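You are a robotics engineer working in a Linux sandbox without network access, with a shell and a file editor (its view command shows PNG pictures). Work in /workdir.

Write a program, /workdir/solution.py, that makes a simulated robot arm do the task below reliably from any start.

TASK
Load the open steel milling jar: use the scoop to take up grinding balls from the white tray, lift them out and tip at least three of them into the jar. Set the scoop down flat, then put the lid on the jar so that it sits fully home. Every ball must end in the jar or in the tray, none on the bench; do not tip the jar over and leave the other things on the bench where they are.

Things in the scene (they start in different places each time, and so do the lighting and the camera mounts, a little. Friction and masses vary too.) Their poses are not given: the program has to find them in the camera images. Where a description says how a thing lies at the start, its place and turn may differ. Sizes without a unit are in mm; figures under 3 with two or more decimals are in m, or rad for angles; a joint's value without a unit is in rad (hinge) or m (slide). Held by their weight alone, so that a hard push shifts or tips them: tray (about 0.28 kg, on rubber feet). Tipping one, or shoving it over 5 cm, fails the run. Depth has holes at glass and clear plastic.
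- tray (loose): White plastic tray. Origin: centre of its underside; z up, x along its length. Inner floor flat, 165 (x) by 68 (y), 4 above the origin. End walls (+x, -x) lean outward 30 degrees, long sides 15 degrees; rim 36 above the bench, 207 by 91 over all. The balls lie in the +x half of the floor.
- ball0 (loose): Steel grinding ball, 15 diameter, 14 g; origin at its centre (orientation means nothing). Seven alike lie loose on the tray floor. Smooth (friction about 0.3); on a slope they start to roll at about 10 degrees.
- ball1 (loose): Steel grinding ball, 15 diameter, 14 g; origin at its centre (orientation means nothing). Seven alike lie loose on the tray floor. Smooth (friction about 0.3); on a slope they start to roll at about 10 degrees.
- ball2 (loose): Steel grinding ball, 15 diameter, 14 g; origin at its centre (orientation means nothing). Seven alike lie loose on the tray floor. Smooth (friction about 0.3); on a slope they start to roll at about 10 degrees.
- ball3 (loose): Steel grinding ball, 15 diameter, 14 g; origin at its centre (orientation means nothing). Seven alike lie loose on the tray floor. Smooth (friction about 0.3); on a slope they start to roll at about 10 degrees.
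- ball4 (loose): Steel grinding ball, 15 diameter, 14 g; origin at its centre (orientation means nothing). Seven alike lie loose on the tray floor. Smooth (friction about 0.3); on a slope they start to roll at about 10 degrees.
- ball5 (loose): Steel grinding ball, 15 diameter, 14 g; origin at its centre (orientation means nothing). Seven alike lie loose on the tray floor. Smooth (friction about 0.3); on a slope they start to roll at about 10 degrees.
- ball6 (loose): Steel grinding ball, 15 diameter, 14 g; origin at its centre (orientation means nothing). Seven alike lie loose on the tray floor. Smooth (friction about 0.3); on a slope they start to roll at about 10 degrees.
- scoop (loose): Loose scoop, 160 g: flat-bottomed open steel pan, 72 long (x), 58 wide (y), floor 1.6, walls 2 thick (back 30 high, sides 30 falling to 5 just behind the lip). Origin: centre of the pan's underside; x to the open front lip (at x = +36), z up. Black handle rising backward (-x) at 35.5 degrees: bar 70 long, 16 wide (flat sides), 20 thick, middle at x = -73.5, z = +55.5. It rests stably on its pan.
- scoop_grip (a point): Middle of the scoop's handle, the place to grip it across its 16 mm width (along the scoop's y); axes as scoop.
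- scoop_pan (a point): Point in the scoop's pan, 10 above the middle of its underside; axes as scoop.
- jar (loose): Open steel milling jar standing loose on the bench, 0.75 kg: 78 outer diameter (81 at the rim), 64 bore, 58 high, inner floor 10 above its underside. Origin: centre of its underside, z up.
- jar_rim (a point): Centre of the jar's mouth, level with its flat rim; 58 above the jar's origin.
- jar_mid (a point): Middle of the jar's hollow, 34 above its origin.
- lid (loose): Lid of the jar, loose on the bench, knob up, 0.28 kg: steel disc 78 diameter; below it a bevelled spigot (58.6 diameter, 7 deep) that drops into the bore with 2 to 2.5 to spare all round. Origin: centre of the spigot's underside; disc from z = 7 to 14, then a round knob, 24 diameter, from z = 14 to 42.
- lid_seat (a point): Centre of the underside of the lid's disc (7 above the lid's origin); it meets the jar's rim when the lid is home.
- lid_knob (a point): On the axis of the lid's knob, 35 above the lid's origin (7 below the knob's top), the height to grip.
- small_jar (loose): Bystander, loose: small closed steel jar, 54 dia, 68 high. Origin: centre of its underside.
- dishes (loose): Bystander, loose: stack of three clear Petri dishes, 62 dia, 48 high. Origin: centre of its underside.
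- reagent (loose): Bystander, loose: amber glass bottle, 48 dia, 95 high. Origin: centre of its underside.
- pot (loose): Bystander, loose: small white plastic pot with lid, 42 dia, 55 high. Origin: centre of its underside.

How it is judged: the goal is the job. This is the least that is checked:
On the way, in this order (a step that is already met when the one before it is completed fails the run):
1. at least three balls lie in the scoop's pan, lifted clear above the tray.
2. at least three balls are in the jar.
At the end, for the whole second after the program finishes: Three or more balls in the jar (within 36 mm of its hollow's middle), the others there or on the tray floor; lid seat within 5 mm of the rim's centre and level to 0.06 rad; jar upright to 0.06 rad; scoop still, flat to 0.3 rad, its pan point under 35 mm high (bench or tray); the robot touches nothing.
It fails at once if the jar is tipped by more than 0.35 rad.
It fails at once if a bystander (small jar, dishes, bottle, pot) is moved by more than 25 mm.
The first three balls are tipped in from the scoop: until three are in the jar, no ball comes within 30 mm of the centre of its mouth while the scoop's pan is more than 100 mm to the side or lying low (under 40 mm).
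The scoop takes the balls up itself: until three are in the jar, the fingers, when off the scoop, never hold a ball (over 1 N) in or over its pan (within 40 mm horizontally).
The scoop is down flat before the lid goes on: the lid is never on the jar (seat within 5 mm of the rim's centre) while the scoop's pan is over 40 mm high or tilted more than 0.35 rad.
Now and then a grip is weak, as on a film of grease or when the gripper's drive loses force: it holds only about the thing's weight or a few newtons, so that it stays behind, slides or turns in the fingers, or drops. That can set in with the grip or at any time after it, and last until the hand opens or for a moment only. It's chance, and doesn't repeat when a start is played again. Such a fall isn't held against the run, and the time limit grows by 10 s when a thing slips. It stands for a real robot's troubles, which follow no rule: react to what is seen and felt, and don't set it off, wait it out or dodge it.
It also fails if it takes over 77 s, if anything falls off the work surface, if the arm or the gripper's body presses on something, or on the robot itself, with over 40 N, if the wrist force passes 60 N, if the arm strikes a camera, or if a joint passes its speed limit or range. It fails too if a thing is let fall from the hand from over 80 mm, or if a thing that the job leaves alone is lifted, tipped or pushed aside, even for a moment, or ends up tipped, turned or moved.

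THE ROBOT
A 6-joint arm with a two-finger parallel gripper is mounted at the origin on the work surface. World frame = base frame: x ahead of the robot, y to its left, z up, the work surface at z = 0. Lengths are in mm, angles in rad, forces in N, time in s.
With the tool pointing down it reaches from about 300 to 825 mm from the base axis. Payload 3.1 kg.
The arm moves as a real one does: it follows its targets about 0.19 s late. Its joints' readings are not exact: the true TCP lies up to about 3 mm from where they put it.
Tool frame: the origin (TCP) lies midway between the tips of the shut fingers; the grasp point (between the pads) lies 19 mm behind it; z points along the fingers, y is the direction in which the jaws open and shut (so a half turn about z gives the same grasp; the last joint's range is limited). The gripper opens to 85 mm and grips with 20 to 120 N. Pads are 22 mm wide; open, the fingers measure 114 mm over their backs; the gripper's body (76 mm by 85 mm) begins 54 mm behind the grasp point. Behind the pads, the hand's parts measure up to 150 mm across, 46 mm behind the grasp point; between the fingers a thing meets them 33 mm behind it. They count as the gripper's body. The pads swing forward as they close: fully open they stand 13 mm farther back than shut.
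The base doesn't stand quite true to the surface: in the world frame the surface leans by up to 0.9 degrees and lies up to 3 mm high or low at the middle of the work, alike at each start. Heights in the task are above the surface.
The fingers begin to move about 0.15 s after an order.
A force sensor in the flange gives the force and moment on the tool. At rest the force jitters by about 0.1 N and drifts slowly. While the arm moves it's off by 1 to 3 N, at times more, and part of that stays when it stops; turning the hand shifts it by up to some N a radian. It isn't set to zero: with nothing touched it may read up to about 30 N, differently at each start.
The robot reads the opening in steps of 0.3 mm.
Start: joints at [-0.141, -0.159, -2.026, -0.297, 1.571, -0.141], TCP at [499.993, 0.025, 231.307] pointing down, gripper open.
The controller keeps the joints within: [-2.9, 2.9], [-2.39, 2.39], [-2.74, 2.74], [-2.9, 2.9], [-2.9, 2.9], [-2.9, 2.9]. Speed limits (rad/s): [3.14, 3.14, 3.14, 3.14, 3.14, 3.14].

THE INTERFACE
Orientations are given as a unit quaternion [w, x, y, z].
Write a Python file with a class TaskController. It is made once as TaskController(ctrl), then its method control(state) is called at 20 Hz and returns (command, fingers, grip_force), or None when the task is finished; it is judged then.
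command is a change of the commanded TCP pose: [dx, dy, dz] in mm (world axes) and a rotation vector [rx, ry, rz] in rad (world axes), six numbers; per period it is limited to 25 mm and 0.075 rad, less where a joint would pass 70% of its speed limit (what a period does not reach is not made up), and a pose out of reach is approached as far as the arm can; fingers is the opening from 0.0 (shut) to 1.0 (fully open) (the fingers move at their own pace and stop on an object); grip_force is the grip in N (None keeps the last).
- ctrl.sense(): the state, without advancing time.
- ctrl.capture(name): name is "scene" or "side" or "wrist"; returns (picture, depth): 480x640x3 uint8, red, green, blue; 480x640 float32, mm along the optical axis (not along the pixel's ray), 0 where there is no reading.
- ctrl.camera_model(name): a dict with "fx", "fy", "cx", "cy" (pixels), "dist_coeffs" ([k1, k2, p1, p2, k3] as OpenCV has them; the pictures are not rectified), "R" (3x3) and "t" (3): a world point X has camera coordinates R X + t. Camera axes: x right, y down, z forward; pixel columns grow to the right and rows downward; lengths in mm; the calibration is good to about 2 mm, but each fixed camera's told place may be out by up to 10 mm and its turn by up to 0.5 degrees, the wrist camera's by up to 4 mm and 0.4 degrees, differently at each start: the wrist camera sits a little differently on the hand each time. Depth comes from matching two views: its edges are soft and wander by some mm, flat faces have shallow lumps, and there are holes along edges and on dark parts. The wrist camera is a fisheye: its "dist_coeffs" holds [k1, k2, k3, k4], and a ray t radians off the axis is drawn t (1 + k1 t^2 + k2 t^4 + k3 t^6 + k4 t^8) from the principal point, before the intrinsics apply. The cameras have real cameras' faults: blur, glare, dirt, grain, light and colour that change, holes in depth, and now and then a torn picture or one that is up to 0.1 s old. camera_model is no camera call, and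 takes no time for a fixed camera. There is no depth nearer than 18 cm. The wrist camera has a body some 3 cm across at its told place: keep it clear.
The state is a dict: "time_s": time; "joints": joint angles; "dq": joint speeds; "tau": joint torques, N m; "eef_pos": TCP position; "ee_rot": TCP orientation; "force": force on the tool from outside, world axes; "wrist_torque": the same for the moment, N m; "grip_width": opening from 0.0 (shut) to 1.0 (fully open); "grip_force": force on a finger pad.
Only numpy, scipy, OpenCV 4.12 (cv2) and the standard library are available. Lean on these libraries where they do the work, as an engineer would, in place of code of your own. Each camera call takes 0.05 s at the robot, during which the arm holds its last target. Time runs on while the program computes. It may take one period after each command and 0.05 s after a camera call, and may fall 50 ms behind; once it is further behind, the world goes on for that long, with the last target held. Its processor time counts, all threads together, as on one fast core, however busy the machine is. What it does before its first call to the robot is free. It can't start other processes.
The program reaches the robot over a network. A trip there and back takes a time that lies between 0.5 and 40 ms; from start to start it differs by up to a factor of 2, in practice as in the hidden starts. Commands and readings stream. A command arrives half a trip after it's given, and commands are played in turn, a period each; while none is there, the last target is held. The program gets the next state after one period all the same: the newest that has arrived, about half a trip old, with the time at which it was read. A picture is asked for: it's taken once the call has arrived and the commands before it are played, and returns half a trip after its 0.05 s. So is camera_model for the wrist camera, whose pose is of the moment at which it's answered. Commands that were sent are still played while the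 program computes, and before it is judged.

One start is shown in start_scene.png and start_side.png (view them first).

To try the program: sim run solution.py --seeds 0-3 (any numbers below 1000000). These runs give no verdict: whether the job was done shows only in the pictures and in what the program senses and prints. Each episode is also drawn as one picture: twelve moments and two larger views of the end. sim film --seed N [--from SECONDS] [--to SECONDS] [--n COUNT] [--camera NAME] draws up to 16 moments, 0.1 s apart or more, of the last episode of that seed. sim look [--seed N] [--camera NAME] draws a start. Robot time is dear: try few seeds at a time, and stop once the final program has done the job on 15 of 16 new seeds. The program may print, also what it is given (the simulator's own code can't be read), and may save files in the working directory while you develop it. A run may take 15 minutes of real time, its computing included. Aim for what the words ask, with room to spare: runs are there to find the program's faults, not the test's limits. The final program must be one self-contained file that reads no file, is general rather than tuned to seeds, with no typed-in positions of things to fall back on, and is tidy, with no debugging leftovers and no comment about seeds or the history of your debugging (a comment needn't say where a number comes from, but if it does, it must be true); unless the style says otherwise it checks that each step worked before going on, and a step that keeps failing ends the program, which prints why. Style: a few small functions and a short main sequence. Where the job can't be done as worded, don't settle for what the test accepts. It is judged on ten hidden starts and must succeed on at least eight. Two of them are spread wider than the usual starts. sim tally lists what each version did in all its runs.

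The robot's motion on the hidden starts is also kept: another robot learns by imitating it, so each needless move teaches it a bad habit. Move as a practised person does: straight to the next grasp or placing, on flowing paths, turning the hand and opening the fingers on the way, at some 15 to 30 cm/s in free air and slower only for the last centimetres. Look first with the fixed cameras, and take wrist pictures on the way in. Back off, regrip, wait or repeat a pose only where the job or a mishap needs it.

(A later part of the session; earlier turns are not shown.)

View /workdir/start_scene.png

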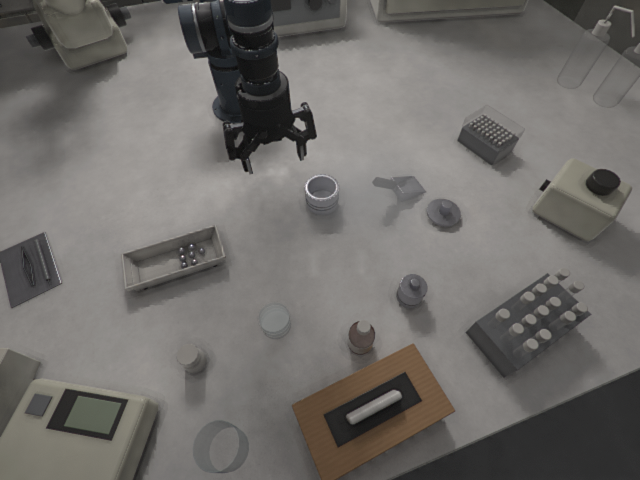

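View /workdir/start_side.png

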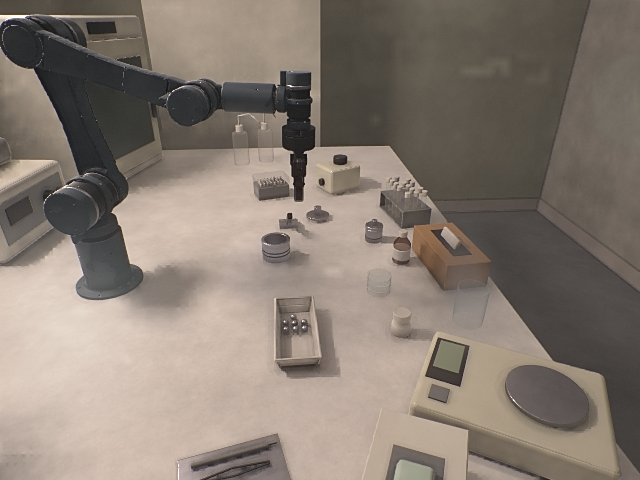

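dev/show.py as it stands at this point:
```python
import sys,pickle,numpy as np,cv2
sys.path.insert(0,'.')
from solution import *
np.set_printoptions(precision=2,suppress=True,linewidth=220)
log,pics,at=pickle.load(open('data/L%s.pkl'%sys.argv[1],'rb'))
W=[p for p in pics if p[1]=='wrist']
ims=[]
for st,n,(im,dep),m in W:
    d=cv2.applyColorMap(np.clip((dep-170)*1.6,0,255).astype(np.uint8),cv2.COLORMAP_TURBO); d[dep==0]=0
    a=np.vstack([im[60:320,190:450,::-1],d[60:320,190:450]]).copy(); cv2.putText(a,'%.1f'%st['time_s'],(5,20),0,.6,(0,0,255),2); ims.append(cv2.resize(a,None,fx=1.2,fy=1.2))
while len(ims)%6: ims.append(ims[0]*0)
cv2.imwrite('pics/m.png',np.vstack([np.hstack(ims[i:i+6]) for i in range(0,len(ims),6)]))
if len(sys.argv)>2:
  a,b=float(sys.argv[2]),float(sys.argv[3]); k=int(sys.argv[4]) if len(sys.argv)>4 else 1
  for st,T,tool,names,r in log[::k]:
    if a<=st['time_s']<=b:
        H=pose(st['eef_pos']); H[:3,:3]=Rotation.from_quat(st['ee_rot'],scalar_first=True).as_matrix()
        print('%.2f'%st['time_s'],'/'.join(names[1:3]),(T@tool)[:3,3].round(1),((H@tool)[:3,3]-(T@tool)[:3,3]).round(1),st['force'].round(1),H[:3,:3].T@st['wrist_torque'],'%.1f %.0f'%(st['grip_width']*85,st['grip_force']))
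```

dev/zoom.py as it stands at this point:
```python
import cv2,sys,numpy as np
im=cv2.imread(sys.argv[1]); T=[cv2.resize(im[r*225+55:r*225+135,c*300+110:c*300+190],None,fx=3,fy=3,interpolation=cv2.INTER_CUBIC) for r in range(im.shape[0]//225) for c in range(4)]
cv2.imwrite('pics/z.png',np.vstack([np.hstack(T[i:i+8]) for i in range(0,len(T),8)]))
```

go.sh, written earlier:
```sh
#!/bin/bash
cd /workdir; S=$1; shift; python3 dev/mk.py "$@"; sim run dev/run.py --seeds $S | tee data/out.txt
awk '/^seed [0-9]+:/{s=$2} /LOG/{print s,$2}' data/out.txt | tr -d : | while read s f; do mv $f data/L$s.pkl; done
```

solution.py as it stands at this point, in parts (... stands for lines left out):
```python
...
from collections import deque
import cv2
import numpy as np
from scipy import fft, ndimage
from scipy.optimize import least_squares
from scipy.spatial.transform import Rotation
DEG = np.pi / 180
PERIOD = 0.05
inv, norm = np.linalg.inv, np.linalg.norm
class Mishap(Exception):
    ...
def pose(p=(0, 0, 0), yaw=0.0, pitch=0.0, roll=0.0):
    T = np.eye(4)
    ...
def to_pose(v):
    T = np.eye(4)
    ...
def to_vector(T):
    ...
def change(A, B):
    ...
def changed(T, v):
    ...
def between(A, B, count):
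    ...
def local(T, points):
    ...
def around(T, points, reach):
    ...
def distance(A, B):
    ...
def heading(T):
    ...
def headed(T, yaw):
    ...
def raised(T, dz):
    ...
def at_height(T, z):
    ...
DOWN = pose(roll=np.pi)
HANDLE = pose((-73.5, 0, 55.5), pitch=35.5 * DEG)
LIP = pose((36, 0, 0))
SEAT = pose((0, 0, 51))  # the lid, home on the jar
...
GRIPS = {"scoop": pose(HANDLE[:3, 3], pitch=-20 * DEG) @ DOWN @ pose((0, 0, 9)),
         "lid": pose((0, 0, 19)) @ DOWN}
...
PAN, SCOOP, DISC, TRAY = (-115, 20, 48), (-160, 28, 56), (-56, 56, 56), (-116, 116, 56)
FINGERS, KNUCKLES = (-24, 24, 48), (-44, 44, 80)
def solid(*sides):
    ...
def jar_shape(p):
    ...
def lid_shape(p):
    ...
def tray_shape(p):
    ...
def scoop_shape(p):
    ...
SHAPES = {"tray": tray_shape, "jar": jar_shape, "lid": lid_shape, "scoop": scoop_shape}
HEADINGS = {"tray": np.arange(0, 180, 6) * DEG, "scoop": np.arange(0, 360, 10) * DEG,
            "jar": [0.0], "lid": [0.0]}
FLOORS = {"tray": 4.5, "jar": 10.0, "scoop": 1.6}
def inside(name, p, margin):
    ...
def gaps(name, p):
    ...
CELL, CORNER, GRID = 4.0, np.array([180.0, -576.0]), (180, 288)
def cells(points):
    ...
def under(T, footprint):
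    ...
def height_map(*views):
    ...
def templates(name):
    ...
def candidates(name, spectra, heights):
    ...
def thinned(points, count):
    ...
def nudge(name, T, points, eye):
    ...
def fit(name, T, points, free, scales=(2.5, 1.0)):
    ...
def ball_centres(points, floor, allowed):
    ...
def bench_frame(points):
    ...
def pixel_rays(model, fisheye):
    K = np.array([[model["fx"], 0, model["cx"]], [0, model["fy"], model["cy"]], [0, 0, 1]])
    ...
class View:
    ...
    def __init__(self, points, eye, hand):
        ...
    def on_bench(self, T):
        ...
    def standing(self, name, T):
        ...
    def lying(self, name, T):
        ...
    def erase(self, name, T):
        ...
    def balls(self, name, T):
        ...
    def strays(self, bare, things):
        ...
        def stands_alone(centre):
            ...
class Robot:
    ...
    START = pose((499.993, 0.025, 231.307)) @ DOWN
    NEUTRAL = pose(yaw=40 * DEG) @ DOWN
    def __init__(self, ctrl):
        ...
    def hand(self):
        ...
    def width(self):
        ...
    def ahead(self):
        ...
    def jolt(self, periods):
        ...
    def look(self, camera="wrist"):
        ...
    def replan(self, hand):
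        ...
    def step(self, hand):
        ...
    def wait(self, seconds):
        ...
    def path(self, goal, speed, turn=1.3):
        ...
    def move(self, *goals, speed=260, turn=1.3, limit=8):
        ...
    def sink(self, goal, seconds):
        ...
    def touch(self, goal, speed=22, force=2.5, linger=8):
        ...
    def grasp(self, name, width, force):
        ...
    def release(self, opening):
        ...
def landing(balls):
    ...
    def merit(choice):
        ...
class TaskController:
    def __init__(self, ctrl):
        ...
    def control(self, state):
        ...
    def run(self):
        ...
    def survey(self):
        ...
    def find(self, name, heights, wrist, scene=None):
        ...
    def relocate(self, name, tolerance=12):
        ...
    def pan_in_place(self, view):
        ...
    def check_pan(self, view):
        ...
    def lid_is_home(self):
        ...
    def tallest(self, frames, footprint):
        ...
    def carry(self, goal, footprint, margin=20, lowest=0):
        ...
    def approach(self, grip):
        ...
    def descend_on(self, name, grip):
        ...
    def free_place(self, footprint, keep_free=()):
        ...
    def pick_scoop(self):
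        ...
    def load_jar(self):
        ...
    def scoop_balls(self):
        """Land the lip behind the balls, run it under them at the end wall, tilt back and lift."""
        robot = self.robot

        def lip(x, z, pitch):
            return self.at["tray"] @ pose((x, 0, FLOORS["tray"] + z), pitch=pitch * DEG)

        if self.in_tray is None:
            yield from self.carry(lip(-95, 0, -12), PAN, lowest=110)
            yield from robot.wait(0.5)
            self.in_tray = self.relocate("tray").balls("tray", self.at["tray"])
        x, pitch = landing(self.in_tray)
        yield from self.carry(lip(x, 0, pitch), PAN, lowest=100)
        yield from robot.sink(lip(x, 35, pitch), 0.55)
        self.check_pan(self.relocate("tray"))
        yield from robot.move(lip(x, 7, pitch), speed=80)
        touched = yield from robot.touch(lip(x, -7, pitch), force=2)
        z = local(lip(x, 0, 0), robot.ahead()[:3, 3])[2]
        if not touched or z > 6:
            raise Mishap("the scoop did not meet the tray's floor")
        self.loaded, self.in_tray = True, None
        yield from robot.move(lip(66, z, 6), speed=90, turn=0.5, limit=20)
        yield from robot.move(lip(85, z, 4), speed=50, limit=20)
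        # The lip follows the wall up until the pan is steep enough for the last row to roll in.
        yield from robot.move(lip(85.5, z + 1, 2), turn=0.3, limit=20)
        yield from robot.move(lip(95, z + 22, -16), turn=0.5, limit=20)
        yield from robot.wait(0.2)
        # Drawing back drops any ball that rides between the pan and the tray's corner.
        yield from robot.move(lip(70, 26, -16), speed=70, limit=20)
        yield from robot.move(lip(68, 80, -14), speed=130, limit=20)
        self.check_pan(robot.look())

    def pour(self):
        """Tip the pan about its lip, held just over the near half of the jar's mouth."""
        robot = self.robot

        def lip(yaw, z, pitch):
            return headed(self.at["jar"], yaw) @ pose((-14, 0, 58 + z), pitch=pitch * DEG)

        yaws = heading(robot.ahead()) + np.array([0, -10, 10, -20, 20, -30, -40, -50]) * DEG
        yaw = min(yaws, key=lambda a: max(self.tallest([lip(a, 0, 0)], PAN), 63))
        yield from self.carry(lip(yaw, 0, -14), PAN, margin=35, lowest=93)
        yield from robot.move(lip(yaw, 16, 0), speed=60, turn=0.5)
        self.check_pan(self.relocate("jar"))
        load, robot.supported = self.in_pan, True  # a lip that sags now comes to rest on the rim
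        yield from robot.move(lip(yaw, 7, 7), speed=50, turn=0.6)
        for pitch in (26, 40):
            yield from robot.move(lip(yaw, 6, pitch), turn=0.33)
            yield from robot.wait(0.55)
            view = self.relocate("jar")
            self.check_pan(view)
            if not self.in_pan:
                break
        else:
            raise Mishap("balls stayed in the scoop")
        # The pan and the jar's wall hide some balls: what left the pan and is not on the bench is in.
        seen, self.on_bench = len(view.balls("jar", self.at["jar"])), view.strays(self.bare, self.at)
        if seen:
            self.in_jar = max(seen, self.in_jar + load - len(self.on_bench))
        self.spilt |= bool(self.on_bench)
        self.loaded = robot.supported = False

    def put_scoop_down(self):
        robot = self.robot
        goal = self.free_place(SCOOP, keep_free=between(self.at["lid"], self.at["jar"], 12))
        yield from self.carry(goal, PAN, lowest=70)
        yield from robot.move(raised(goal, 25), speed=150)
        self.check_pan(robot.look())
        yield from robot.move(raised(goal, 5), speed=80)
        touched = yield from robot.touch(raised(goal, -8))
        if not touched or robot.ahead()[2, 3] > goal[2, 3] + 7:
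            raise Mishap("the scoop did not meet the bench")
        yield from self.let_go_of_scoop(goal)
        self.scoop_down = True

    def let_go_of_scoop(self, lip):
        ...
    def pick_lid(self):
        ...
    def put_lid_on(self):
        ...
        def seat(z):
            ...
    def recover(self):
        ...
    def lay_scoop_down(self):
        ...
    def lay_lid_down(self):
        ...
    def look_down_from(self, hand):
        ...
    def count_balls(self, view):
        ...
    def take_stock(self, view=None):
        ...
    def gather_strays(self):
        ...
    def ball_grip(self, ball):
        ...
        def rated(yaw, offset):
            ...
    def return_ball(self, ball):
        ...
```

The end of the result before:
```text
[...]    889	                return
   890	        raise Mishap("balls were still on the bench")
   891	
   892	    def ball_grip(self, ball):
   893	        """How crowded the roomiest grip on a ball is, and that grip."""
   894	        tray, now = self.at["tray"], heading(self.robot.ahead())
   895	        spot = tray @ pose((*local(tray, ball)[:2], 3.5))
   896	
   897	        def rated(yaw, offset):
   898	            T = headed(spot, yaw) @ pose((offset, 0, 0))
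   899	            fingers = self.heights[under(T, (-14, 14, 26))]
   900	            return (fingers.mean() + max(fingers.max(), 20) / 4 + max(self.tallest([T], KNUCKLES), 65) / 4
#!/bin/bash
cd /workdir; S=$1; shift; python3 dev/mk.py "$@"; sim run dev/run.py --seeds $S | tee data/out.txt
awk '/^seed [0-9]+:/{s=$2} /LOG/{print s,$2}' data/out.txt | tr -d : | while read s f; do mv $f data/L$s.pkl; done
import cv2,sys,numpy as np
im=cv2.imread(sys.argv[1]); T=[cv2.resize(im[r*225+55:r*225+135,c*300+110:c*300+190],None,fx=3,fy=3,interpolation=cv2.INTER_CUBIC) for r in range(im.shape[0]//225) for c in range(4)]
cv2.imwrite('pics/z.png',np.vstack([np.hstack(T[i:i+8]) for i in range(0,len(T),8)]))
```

```bash
cd /workdir && cat -n solution.py | sed -n 900,960p; cat dev/mk.py; sim tally
```

```text
   900	            return (fingers.mean() + max(fingers.max(), 20) / 4 + max(self.tallest([T], KNUCKLES), 65) / 4
   901	                    + 0.3 * abs(yaw - now) + 0.1 * abs(offset)), T @ DOWN
   902	
   903	        return min((rated(yaw, offset) for yaw in np.arange(-75, 91, 15) * DEG for offset in (0, -8, 8)),
   904	                   key=lambda choice: choice[0])
   905	
   906	    def return_ball(self, ball):
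   907	        robot, grip = self.robot, self.ball_grip(ball)[1]
   908	        robot.opening = 28
   909	        yield from self.approach(raised(grip, 10))
   910	        shifts = [other - ball for other in robot.look().strays(self.bare, self.at) if norm(other - ball) < 10]
   911	        grip = pose(min(shifts, key=norm, default=(0, 0, 0))) @ grip
   912	        yield from robot.move(raised(grip, 12), speed=90)
   913	        yield from robot.touch(grip, speed=30, force=5, linger=0)
   914	        yield from robot.grasp("ball", 14, 30)
   915	        self.heights[under(pose(ball), (-8, 8, 8))] = 0
   916	        goal = headed(self.at["tray"] @ pose((45, 0, 24)), heading(grip)) @ DOWN
   917	        yield from self.carry(goal, FINGERS, lowest=60)
   918	        yield from robot.sink(goal, 0.45)
   919	        yield from robot.wait(0.25)
   920	        yield from robot.release(24)
# builds dev/run.py = solution.py + logging (+ optional extra file)
import sys,os
s=open('/workdir/solution.py').read()
s+='''

import pickle, os, time, traceback
np.set_printoptions(precision=2,suppress=True)
_Base=TaskController
class _Tap:
    def __init__(s,c,o): s.c=c; s.o=o
    def sense(s): return s.c.sense()
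    def camera_model(s,n):
        s.m=s.c.camera_model(n); return s.m
    def capture(s,n):
        r=s.c.capture(n); s.o.pics.append((s.o.robot.state,n,r,s.m)) if len(s.o.pics)<24 else s.o.pics.append(s.o.pics[-1]); return r
class TaskController(_Base):
    def __init__(s,c):
        s.pics=[]; s.log=[]; s.note=''
        super().__init__(_Tap(c,s))
    def relocate(s,n,**k):
        o=s.at[n]; c=len(s.pics); v=super().relocate(n,**k); s.note+=' %s%s%s'%(n,(s.at[n][:3,3]-o[:3,3]).round().astype(int).tolist(),'x%d'%(len(s.pics)-c) if len(s.pics)-c>1 else ''); return v
    def check_pan(s,v):
        super().check_pan(v); s.note+=' pan%d'%s.in_pan
    def find(s,n,*a):
        again=n in s.at; super().find(n,*a)
        if again: print('  found',n,s.askew[n],to_vector(s.at[n]))
    def count_balls(s,v):
        r=super().count_balls(v); print('  count',len(s.in_tray),s.in_jar,s.in_pan,np.round(s.on_bench).tolist()); return r
    def control(s,st):
        try: r=super().control(st)
        except Exception:
            print(traceback.format_exc()); r=None
        g=s.commands; names=[]
        while g is not None and hasattr(g,'gi_code'): names.append(g.gi_code.co_name); g=g.gi_yieldfrom
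        s.log.append((st,s.robot.target.copy(),s.robot.tool.copy(),names,r))
        if r is None:
            print(s.note); print('lid off',to_vector(inv(s.at['jar']@SEAT)@s.at['lid'])[:5])
            f='/workdir/data/r%d.pkl'%os.getpid(); pickle.dump((s.log,s.pics,s.at),open(f,'wb')); print('LOG',f)
        return r
'''
for f in sys.argv[1:]: s+=open(f).read()
open(os.environ.get('OUT','/workdir/dev/run.py'),'w').write(s)
versions 1-4: 34 runs
version 5, dev/run.py: 4 runs, on seeds 0-2,5; peak wrist force 14 N, highest fall 42 mm, largest shift of a thing to be left alone 0 mm
version 6, dev/run.py: 4 runs, on seeds 4,9,28,31; peak wrist force 10 N, highest fall 43 mm, largest shift of a thing to be left alone 0 mm
version 7, dev/run_c.py: 1 runs, on seeds 13; peak wrist force 9 N, highest fall 63 mm, largest shift of a thing to be left alone 0 mm
version 8, dev/run_b.py: 1 runs, on seeds 11; peak wrist force 6 N, highest fall 49 mm, largest shift of a thing to be left alone 0 mm
version 9, dev/run_d.py: 1 runs, on seeds 15; peak wrist force 6 N, highest fall 67 mm, largest shift of a thing to be left alone 0 mm
version 10, dev/run_a.py: 1 runs, on seeds 10; peak wrist force 53 N, highest fall 21 mm, largest shift of a thing to be left alone 0 mm
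version 11, dev/run_d.py: 1 runs, on seeds 15; peak wrist force 8 N, highest fall 61 mm, largest shift of a thing to be left alone 0 mm
version 12, dev/run_c.py: 1 runs, on seeds 16; peak wrist force 9 N, highest fall 33 mm, largest shift of a thing to be left alone 0 mm
version 13, dev/run_b.py: 1 runs, on seeds 11; peak wrist force 8 N, highest fall 48 mm, largest shift of a thing to be left alone 0 mm
version 14, dev/run_a.py: 1 runs, on seeds 10; peak wrist force 33 N, highest fall 35 mm, largest shift of a thing to be left alone 0 mm
version 15, dev/run.py: 4 runs, on seeds 17,21-22,29; peak wrist force 14 N, highest fall 65 mm, largest shift of a thing to be left alone 0 mm
version 16, dev/run.py: 4 runs, on seeds 15,17,22,31; peak wrist force 9 N, highest fall 43 mm, largest shift of a thing to be left alone 0 mm
The program as it stands hasn't run.
```

```bash
cd /workdir && python3 - <<'E'
s=open('solution.py').read()
old=s[s.index("        yield from robot.wait(0.2)\n        # Drawing back"):s.index("        self.check_pan(robot.look())\n\n    def pour")]
new='''        yield from robot.wait(0.15)
        # Drawing back, less steep, drops any ball that rides between the pan and the tray's side.
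        yield from robot.move(lip(58, 20, -8), speed=75, limit=20)
        yield from robot.move(lip(52, 42, -12), speed=80, limit=20)
        yield from robot.move(lip(52, 80, -14), speed=150, limit=20)
'''
s=s.replace(old,new)
s=s.replace('''        self.check_pan(self.relocate("jar"))
        load, robot.supported = self.in_pan, True  # a lip that sags now comes to rest on the rim
''','''        lifted = self.in_pan
        self.check_pan(self.relocate("jar"))
        load = max(lifted, self.in_pan)  # holes in the depth can hide balls
        robot.supported = True  # a lip that sags now comes to rest on the rim
''')
open('solution.py','w').write(s)
E
dev/go.sh 17,5 2>&1 | tail -30
```

```text
seed 17: ran (28.95 s, 0.28 s of it while the program computed)
  peaks (forces smoothed over 0.04 s; joint_speed as a share of its limit): {'wrist_N': 12.07, 'joint_speed': 0.36}
  printed:
    At 20.2 s the lid slipped in the fingers.
      found lid False [470.81 333.9    2.77  -0.    -0.01  -0.  ]
    Done: 5 balls counted into the jar, lid home.
     scoop[-2, 4, 1] tray[-4, -2, -1] pan0 pan5 jar[-3, 0, 0] pan5 jar[0, 4, 0] pan0 pan0 lid[-3, 5, 1] lid[0, 0, 0] jar[0, 0, 0]
    lid off [ 1.02 -0.16 -0.11 -0.    0.  ]
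    LOG /workdir/data/r22979.pkl
seed 5: ran (24.75 s, 0.12 s of it while the program computed)
  peaks (forces smoothed over 0.04 s; joint_speed as a share of its limit): {'wrist_N': 5.94, 'joint_speed': 0.32}
  printed:
    Done: 5 balls counted into the jar, lid home.
     scoop[0, 5, 2] tray[-2, 3, 0] pan0 pan5 jar[-2, 4, 1] pan5 jar[0, 1, -1] pan0 pan0 lid[-2, 6, 1] jar[0, 0, 0]
    lid off [ 1.25  0.36  0.23 -0.01 -0.  ]
    LOG /workdir/data/r22980.pkl
seed 5 drawn, picture: /workdir/pics/film_60_5.png
seed 17 drawn, picture: /workdir/pics/film_60_17.png
2 run
```

```bash
cd /workdir && python3 dev/show.py 17 6.5 11.5 3 | cut -c1-200
```

```text
6.58 load_jar/scoop_balls [ 437.1 -243.3   86.9] [ 9.9 29.3 13.5] [ 8.1 -0.5 -4.5] [ 0.42 -0.28 -0.06] 14.5 69
6.72 load_jar/scoop_balls [ 437.1 -243.2   73.7] [ 2.5 10.4 18.5] [ 6.8 -1.5 -4.1] [ 0.44 -0.34 -0.06] 14.5 69
6.88 load_jar/scoop_balls [ 437.  -243.1   60.6] [ 3.2  0.1 23.1] [ 8.  -1.3 -3.9] [ 0.41 -0.32 -0.05] 14.5 69
7.08 load_jar/scoop_balls [ 436.6 -243.2   48.1] [ 1.5 -0.  17.6] [ 7.6 -0.4 -4.6] [ 0.43 -0.27 -0.06] 14.5 69
7.22 load_jar/scoop_balls [ 435.4 -243.8   36.6] [ 2.   0.3 18. ] [ 7.5 -0.6 -4.2] [ 0.41 -0.27 -0.05] 14.5 69
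7.38 load_jar/scoop_balls [ 433.9 -244.6   26.1] [ 2.3  0.9 16.6] [ 8.  -0.7 -4.6] [ 0.42 -0.27 -0.05] 14.5 69
7.53 load_jar/scoop_balls [ 433.  -245.1   18.5] [ 1.7  0.8 13.2] [ 7.7 -0.4 -5. ] [ 0.41 -0.27 -0.04] 14.5 69
7.67 load_jar/scoop_balls [ 432.8 -245.2   14.2] [0.7 0.4 8.5] [ 7.5 -0.8 -4.8] [ 0.41 -0.27 -0.04] 14.5 69
7.83 load_jar/scoop_balls [ 432.8 -245.2   11. ] [0.2 0.1 5.8] [ 7.6 -0.3 -5.1] [ 0.42 -0.28 -0.06] 14.5 69
7.97 load_jar/scoop_balls [ 432.8 -245.3    7.7] [ 0.1 -0.   5.2] [ 7.5 -0.3 -4.6] [ 0.41 -0.28 -0.06] 14.5 69
8.12 load_jar/scoop_balls [ 433.  -243.4   12.2] [ 0.4 -2.6 -1.8] [ 6.7 -1.3  2.4] [ 0.8   0.58 -0.11] 14.5 70
8.28 load_jar/scoop_balls [ 433.4 -235.9   12.1] [ -0.2 -10.1  -1.9] [ 7.5 -3.1  4.2] [ 0.6   0.44 -0.05] 14.5 70
8.43 load_jar/scoop_balls [ 434.2 -223.5   12. ] [ -0.9 -17.4  -1.5] [ 7.8 -2.9  1.7] [0.41 0.37 0.01] 14.5 70
8.57 load_jar/scoop_balls [ 435.1 -210.3   11.8] [ -2.  -21.   -1.5] [ 7.4 -3.   2.2] [ 0.5   0.37 -0.  ] 14.5 70
8.72 load_jar/scoop_balls [ 435.9 -197.2   11.7] [ -2.  -21.8  -1.4] [ 7.8 -1.8  2.2] [ 0.53  0.33 -0.02] 14.5 70
8.88 load_jar/scoop_balls [ 436.7 -184.4   11.6] [ -1.9 -21.6  -1.3] [ 7.9 -1.9  2. ] [ 0.53  0.35 -0.02] 14.5 70
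9.03 load_jar/scoop_balls [ 437.4 -173.9   11.4] [ -1.7 -19.2  -1.2] [ 7.9 -3.2  1.7] [ 0.5   0.33 -0.01] 14.5 70
9.18 load_jar/scoop_balls [ 437.9 -165.9   11.4] [ -1.5 -15.1  -1.1] [ 7.7 -1.5  0.8] [ 0.47  0.23 -0.03] 14.5 70
9.32 load_jar/scoop_balls [ 438.3 -159.7   11.4] [ -1.4 -11.5  -1. ] [ 7.9 -2.2 -0.1] [ 0.42  0.12 -0.01] 14.5 69
9.47 load_jar/scoop_balls [ 438.6 -156.1   12.5] [-0.8 -9.2 -1.7] [ 7.6 -2.2 -1.4] [ 0.46 -0.17 -0.03] 14.5 70
9.62 load_jar/scoop_balls [ 438.7 -154.2   15.6] [-1.5 -2.5 -4.6] [ 7.  -5.  -2.8] [ 0.25 -0.75  0.03] 14.5 70
9.78 load_jar/scoop_balls [ 438.8 -152.    20.2] [-1.8 -0.3 -6.9] [ 7.5 -1.8 -5.5] [ 0.46 -0.7  -0.04] 14.5 69
9.93 load_jar/scoop_balls [ 438.9 -149.8   25.1] [-1.6 -0.5 -7.9] [ 7.9 -1.6 -5. ] [ 0.4  -0.83 -0.04] 14.5 69
10.07 load_jar/scoop_balls [ 439.  -147.7   29.7] [-1.6 -0.4 -8. ] [ 7.7 -1.4 -5.5] [ 0.42 -0.85 -0.03] 14.5 69
10.22 load_jar/scoop_balls [ 439.  -147.    32.4] [-1.5  1.2 -6.2] [ 7.6 -0.9 -5.2] [ 0.42 -0.85 -0.04] 14.5 69
10.38 load_jar/scoop_balls [ 438.8 -151.4   32.8] [-1.2  7.1 -3.1] [ 7.6 -1.3 -5.5] [ 0.36 -0.89 -0.02] 14.5 69
10.53 load_jar/scoop_balls [ 438.2 -160.9   32.2] [-0.3 13.5 -0.6] [ 7.  -0.6 -6.5] [ 0.6  -0.9  -0.06] 14.5 69
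10.68 load_jar/scoop_balls [ 437.4 -172.    31.5] [-0.1 18.5  0.1] [ 7.4  0.1 -6.2] [ 0.44 -0.78 -0.04] 14.5 69
10.82 load_jar/scoop_balls [ 436.9 -180.8   34.2] [-0.  16.3 -4.4] [ 8.   0.4 -6.1] [ 0.32 -0.72 -0.  ] 14.5 71
10.97 load_jar/scoop_balls [ 436.5 -186.    41.9] [ -0.1  11.6 -10.3] [ 8.   0.4 -6. ] [ 0.36 -0.72 -0.02] 14.5 71
11.12 load_jar/scoop_balls [ 436.3 -188.    55.2] [  1.5   4.4 -17. ] [ 8.7 -0.4 -5.6] [ 0.42 -0.63 -0.03] 14.5 71
11.28 load_jar/scoop_balls [ 436.1 -188.7   71.9] [  0.    0.9 -23.7] [ 7.9 -0.6 -5.8] [ 0.43 -0.67 -0.03] 14.5 72
11.47 load_jar/pour [ 438.8 -183.8   86.8] [ -2.8  -6.  -20.9] [ 8.  -0.7 -5.5] [ 0.42 -0.68 -0.02] 14.5 72
```

```bash
cd /workdir && P=$(sim film --seed 17 --from 9.9 --to 11.4 --n 16 --camera wrist | grep -o '/workdir/pics/[^ ]*png'); echo $P; python3 dev/zoom.py $P; cp pics/z.png pics/z17.png; P=$(sim film --seed 5 --from 9.4 --to 11.6 --n 16 --camera wrist | grep -o '/workdir/pics/[^ ]*png'); python3 dev/zoom.py $P; python3 -c "
import cv2,numpy as np
cv2.imwrite('pics/z.png',np.vstack([cv2.imread('pics/z17.png'),cv2.imread('pics/z.png')]))"
```

View /workdir/pics/z.png

```text
/workdir/pics/part_8_17.png
```

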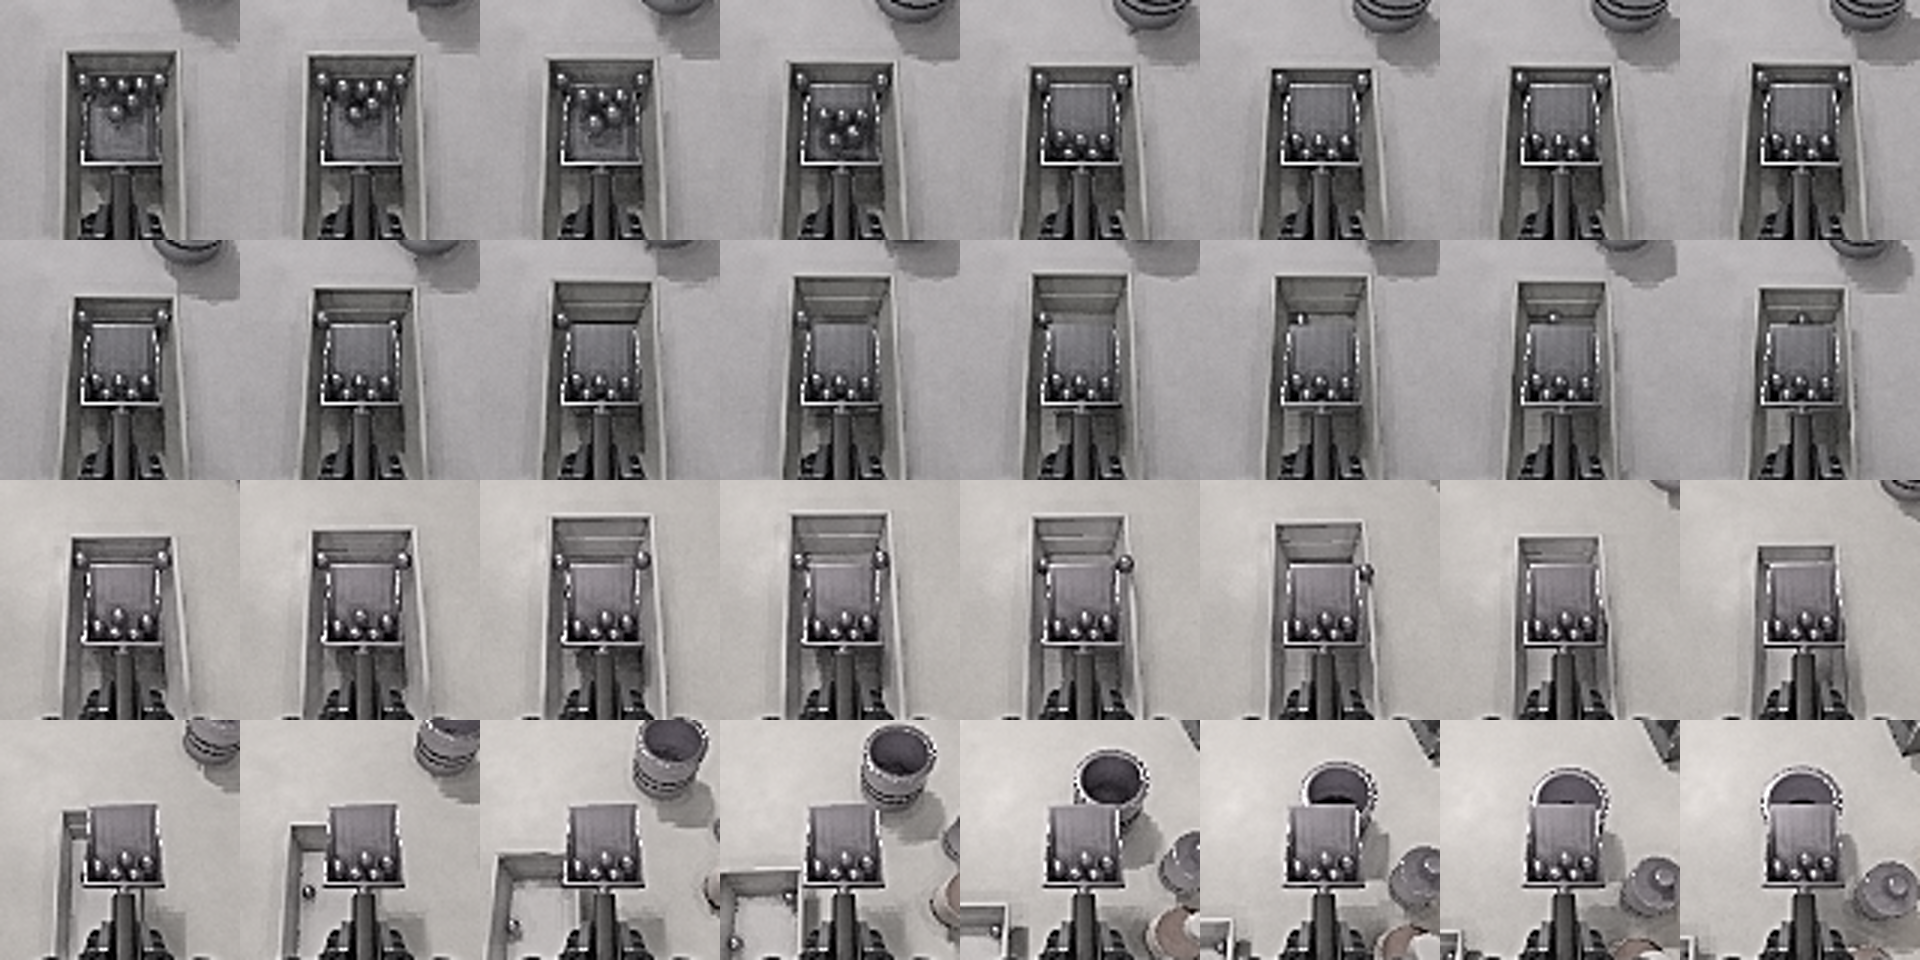

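```bash
cd /workdir && python3 - <<'E'
s=open('solution.py').read()
s=s.replace('''        # Drawing back, less steep, drops any ball that rides between the pan and the tray's side.
        yield from robot.move(lip(58, 20, -8), speed=75, limit=20)
        yield from robot.move(lip(52, 42, -12), speed=80, limit=20)
        yield from robot.move(lip(52, 80, -14), speed=150, limit=20)
''','''        # Drawing back almost level drops any ball that rides between the pan and the tray's side.
        yield from robot.move(lip(70, 20, -3), speed=75, turn=0.6, limit=20)
        yield from robot.move(lip(52, 22, -3), speed=75, limit=20)
        yield from robot.move(lip(48, 42, -7), speed=80, limit=20)
        yield from robot.move(lip(48, 80, -14), speed=150, limit=20)
''')
open('solution.py','w').write(s)
E
dev/go.sh 5,22 2>&1 | tail -30; python3 dev/show.py 22 7 12 4 | cut -c1-80
```

```text
seed 5: ran (24.52 s, 0.2 s of it while the program computed)
  peaks (forces smoothed over 0.04 s; joint_speed as a share of its limit): {'wrist_N': 4.98, 'joint_speed': 0.32}
  printed:
    Done: 5 balls counted into the jar, lid home.
     scoop[0, 5, 2] tray[-2, 3, 0] pan0 pan5 jar[-2, 4, 1] pan4 jar[0, 1, -1] pan0 pan0 lid[-2, 5, 1] jar[1, 0, 0]
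    lid off [ 1.58  0.77  0.04 -0.   -0.  ]
    LOG /workdir/data/r27306.pkl
seed 22: ran (28.14 s, 0.22 s of it while the program computed)
  peaks (forces smoothed over 0.04 s; joint_speed as a share of its limit): {'wrist_N': 17.52, 'joint_speed': 0.32}
  printed:
    At 20.1 s the lid slipped in the fingers.
      found lid False [464.05 245.23   0.28  -0.    -0.    -0.  ]
    Done: 6 balls counted into the jar, lid home.
     scoop[4, 2, -1] tray[-2, -4, -1] pan0 pan6 jar[2, -1, -2] pan6 jar[0, 1, 1] pan0 pan0 lid[2, 2, 0] lid[1, 0, 0] jar[0, 1, -1]
    lid off [ 1.21 -0.22 -0.5   0.   -0.  ]
    LOG /workdir/data/r27307.pkl
seed 5 drawn, picture: /workdir/pics/film_62_5.png
seed 22 drawn, picture: /workdir/pics/film_62_22.png
2 run
7.08 load_jar/scoop_balls [ 471.8 -173.4   14.7] [ 0.9  1.4 13.3] [ -1.1  -7.7 -
7.28 load_jar/scoop_balls [ 471.7 -173.6    9.3] [0.2 0.5 7.3] [ -0.6  -7.7 -15.
7.47 load_jar/scoop_balls [ 471.8 -173.7    5. ] [0.1 0.  5.3] [ -0.8  -7.8 -15.
7.67 load_jar/scoop_balls [ 471.7 -173.1    7.5] [ 0.5 -0.9 -1.2] [-2.3 -7.4 -9.
7.88 load_jar/scoop_balls [ 471.  -164.3    7.4] [ 1.8 -9.8 -1.6] [-1.9 -9.5 -4.
8.07 load_jar/scoop_balls [ 469.6 -147.5    7.3] [  1.8 -19.2  -1.3] [ -0.8 -10.
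8.28 load_jar/scoop_balls [ 468.1 -130.1    7.2] [  1.7 -21.9  -1.2] [-0.3 -9.4 
8.47 load_jar/scoop_balls [ 466.6 -112.9    7. ] [  1.8 -21.9  -1.2] [-0.4 -9.8 
8.68 load_jar/scoop_balls [465.5 -99.4   6.9] [  1.5 -18.3  -1.1] [-0.5 -8.6 -8.
8.88 load_jar/scoop_balls [464.7 -90.    6.9] [  1.1 -13.8  -1.2] [-0.3 -9.9 -8.
9.07 load_jar/scoop_balls [464.2 -84.6   8.1] [ 1.5 -9.7 -2.1] [  0.1  -9.3 -10.
9.28 load_jar/scoop_balls [464.  -82.1  12.6] [-2.1 -2.7 -6.3] [  0.3  -9.4 -13.
9.47 load_jar/scoop_balls [463.7 -79.1  19.1] [-2.4 -1.2 -8.5] [ -0.3  -8.6 -15.
9.68 load_jar/scoop_balls [463.5 -76.3  25.3] [-2.5 -0.7 -8.9] [ -0.9  -7.7 -16.
9.88 load_jar/scoop_balls [463.4 -76.2  28.4] [-3.   2.2 -6.2] [ -1.1  -7.3 -15.
10.07 load_jar/scoop_balls [464.1 -84.   28.1] [-2.9  9.4 -1.9] [ -1.3  -7.6 -16
10.28 load_jar/scoop_balls [465.2 -96.7  27.6] [-0.8 11.6 -0.2] [ -0.7  -8.9 -16
10.47 load_jar/scoop_balls [ 466.3 -110.1   28.8] [-0.7 13.1 -1.2] [ -0.7  -6.7 
10.68 load_jar/scoop_balls [ 467.  -118.5   36.4] [-1.6 11.9 -8.4] [ -0.7  -7.1 
10.88 load_jar/scoop_balls [ 467.1 -120.9   51.9] [  0.2   7.1 -15.3] [ -1.1  -7
11.07 load_jar/pour [ 467.1 -121.3   74.7] [  0.5   3.4 -23.5] [ -0.5  -6.4 -16.
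11.32 load_jar/pour [ 474.2 -104.1   91. ] [ -6.9 -16.2 -17.9] [ -1.   -6.9 -16.
11.53 load_jar/pour [492.1 -61.3  93.8] [-19.4 -46.6  -7.1] [ -1.2  -9.5 -17. ] 
11.72 load_jar/pour [512.1 -13.4  93.8] [-21.3 -56.2  -0.2] [ -1.   -8.  -16.4] 
11.93 load_jar/pour [532.1  34.5  93.8] [-21.7 -57.2   0.3] [ -1.   -7.1 -16. ]
```

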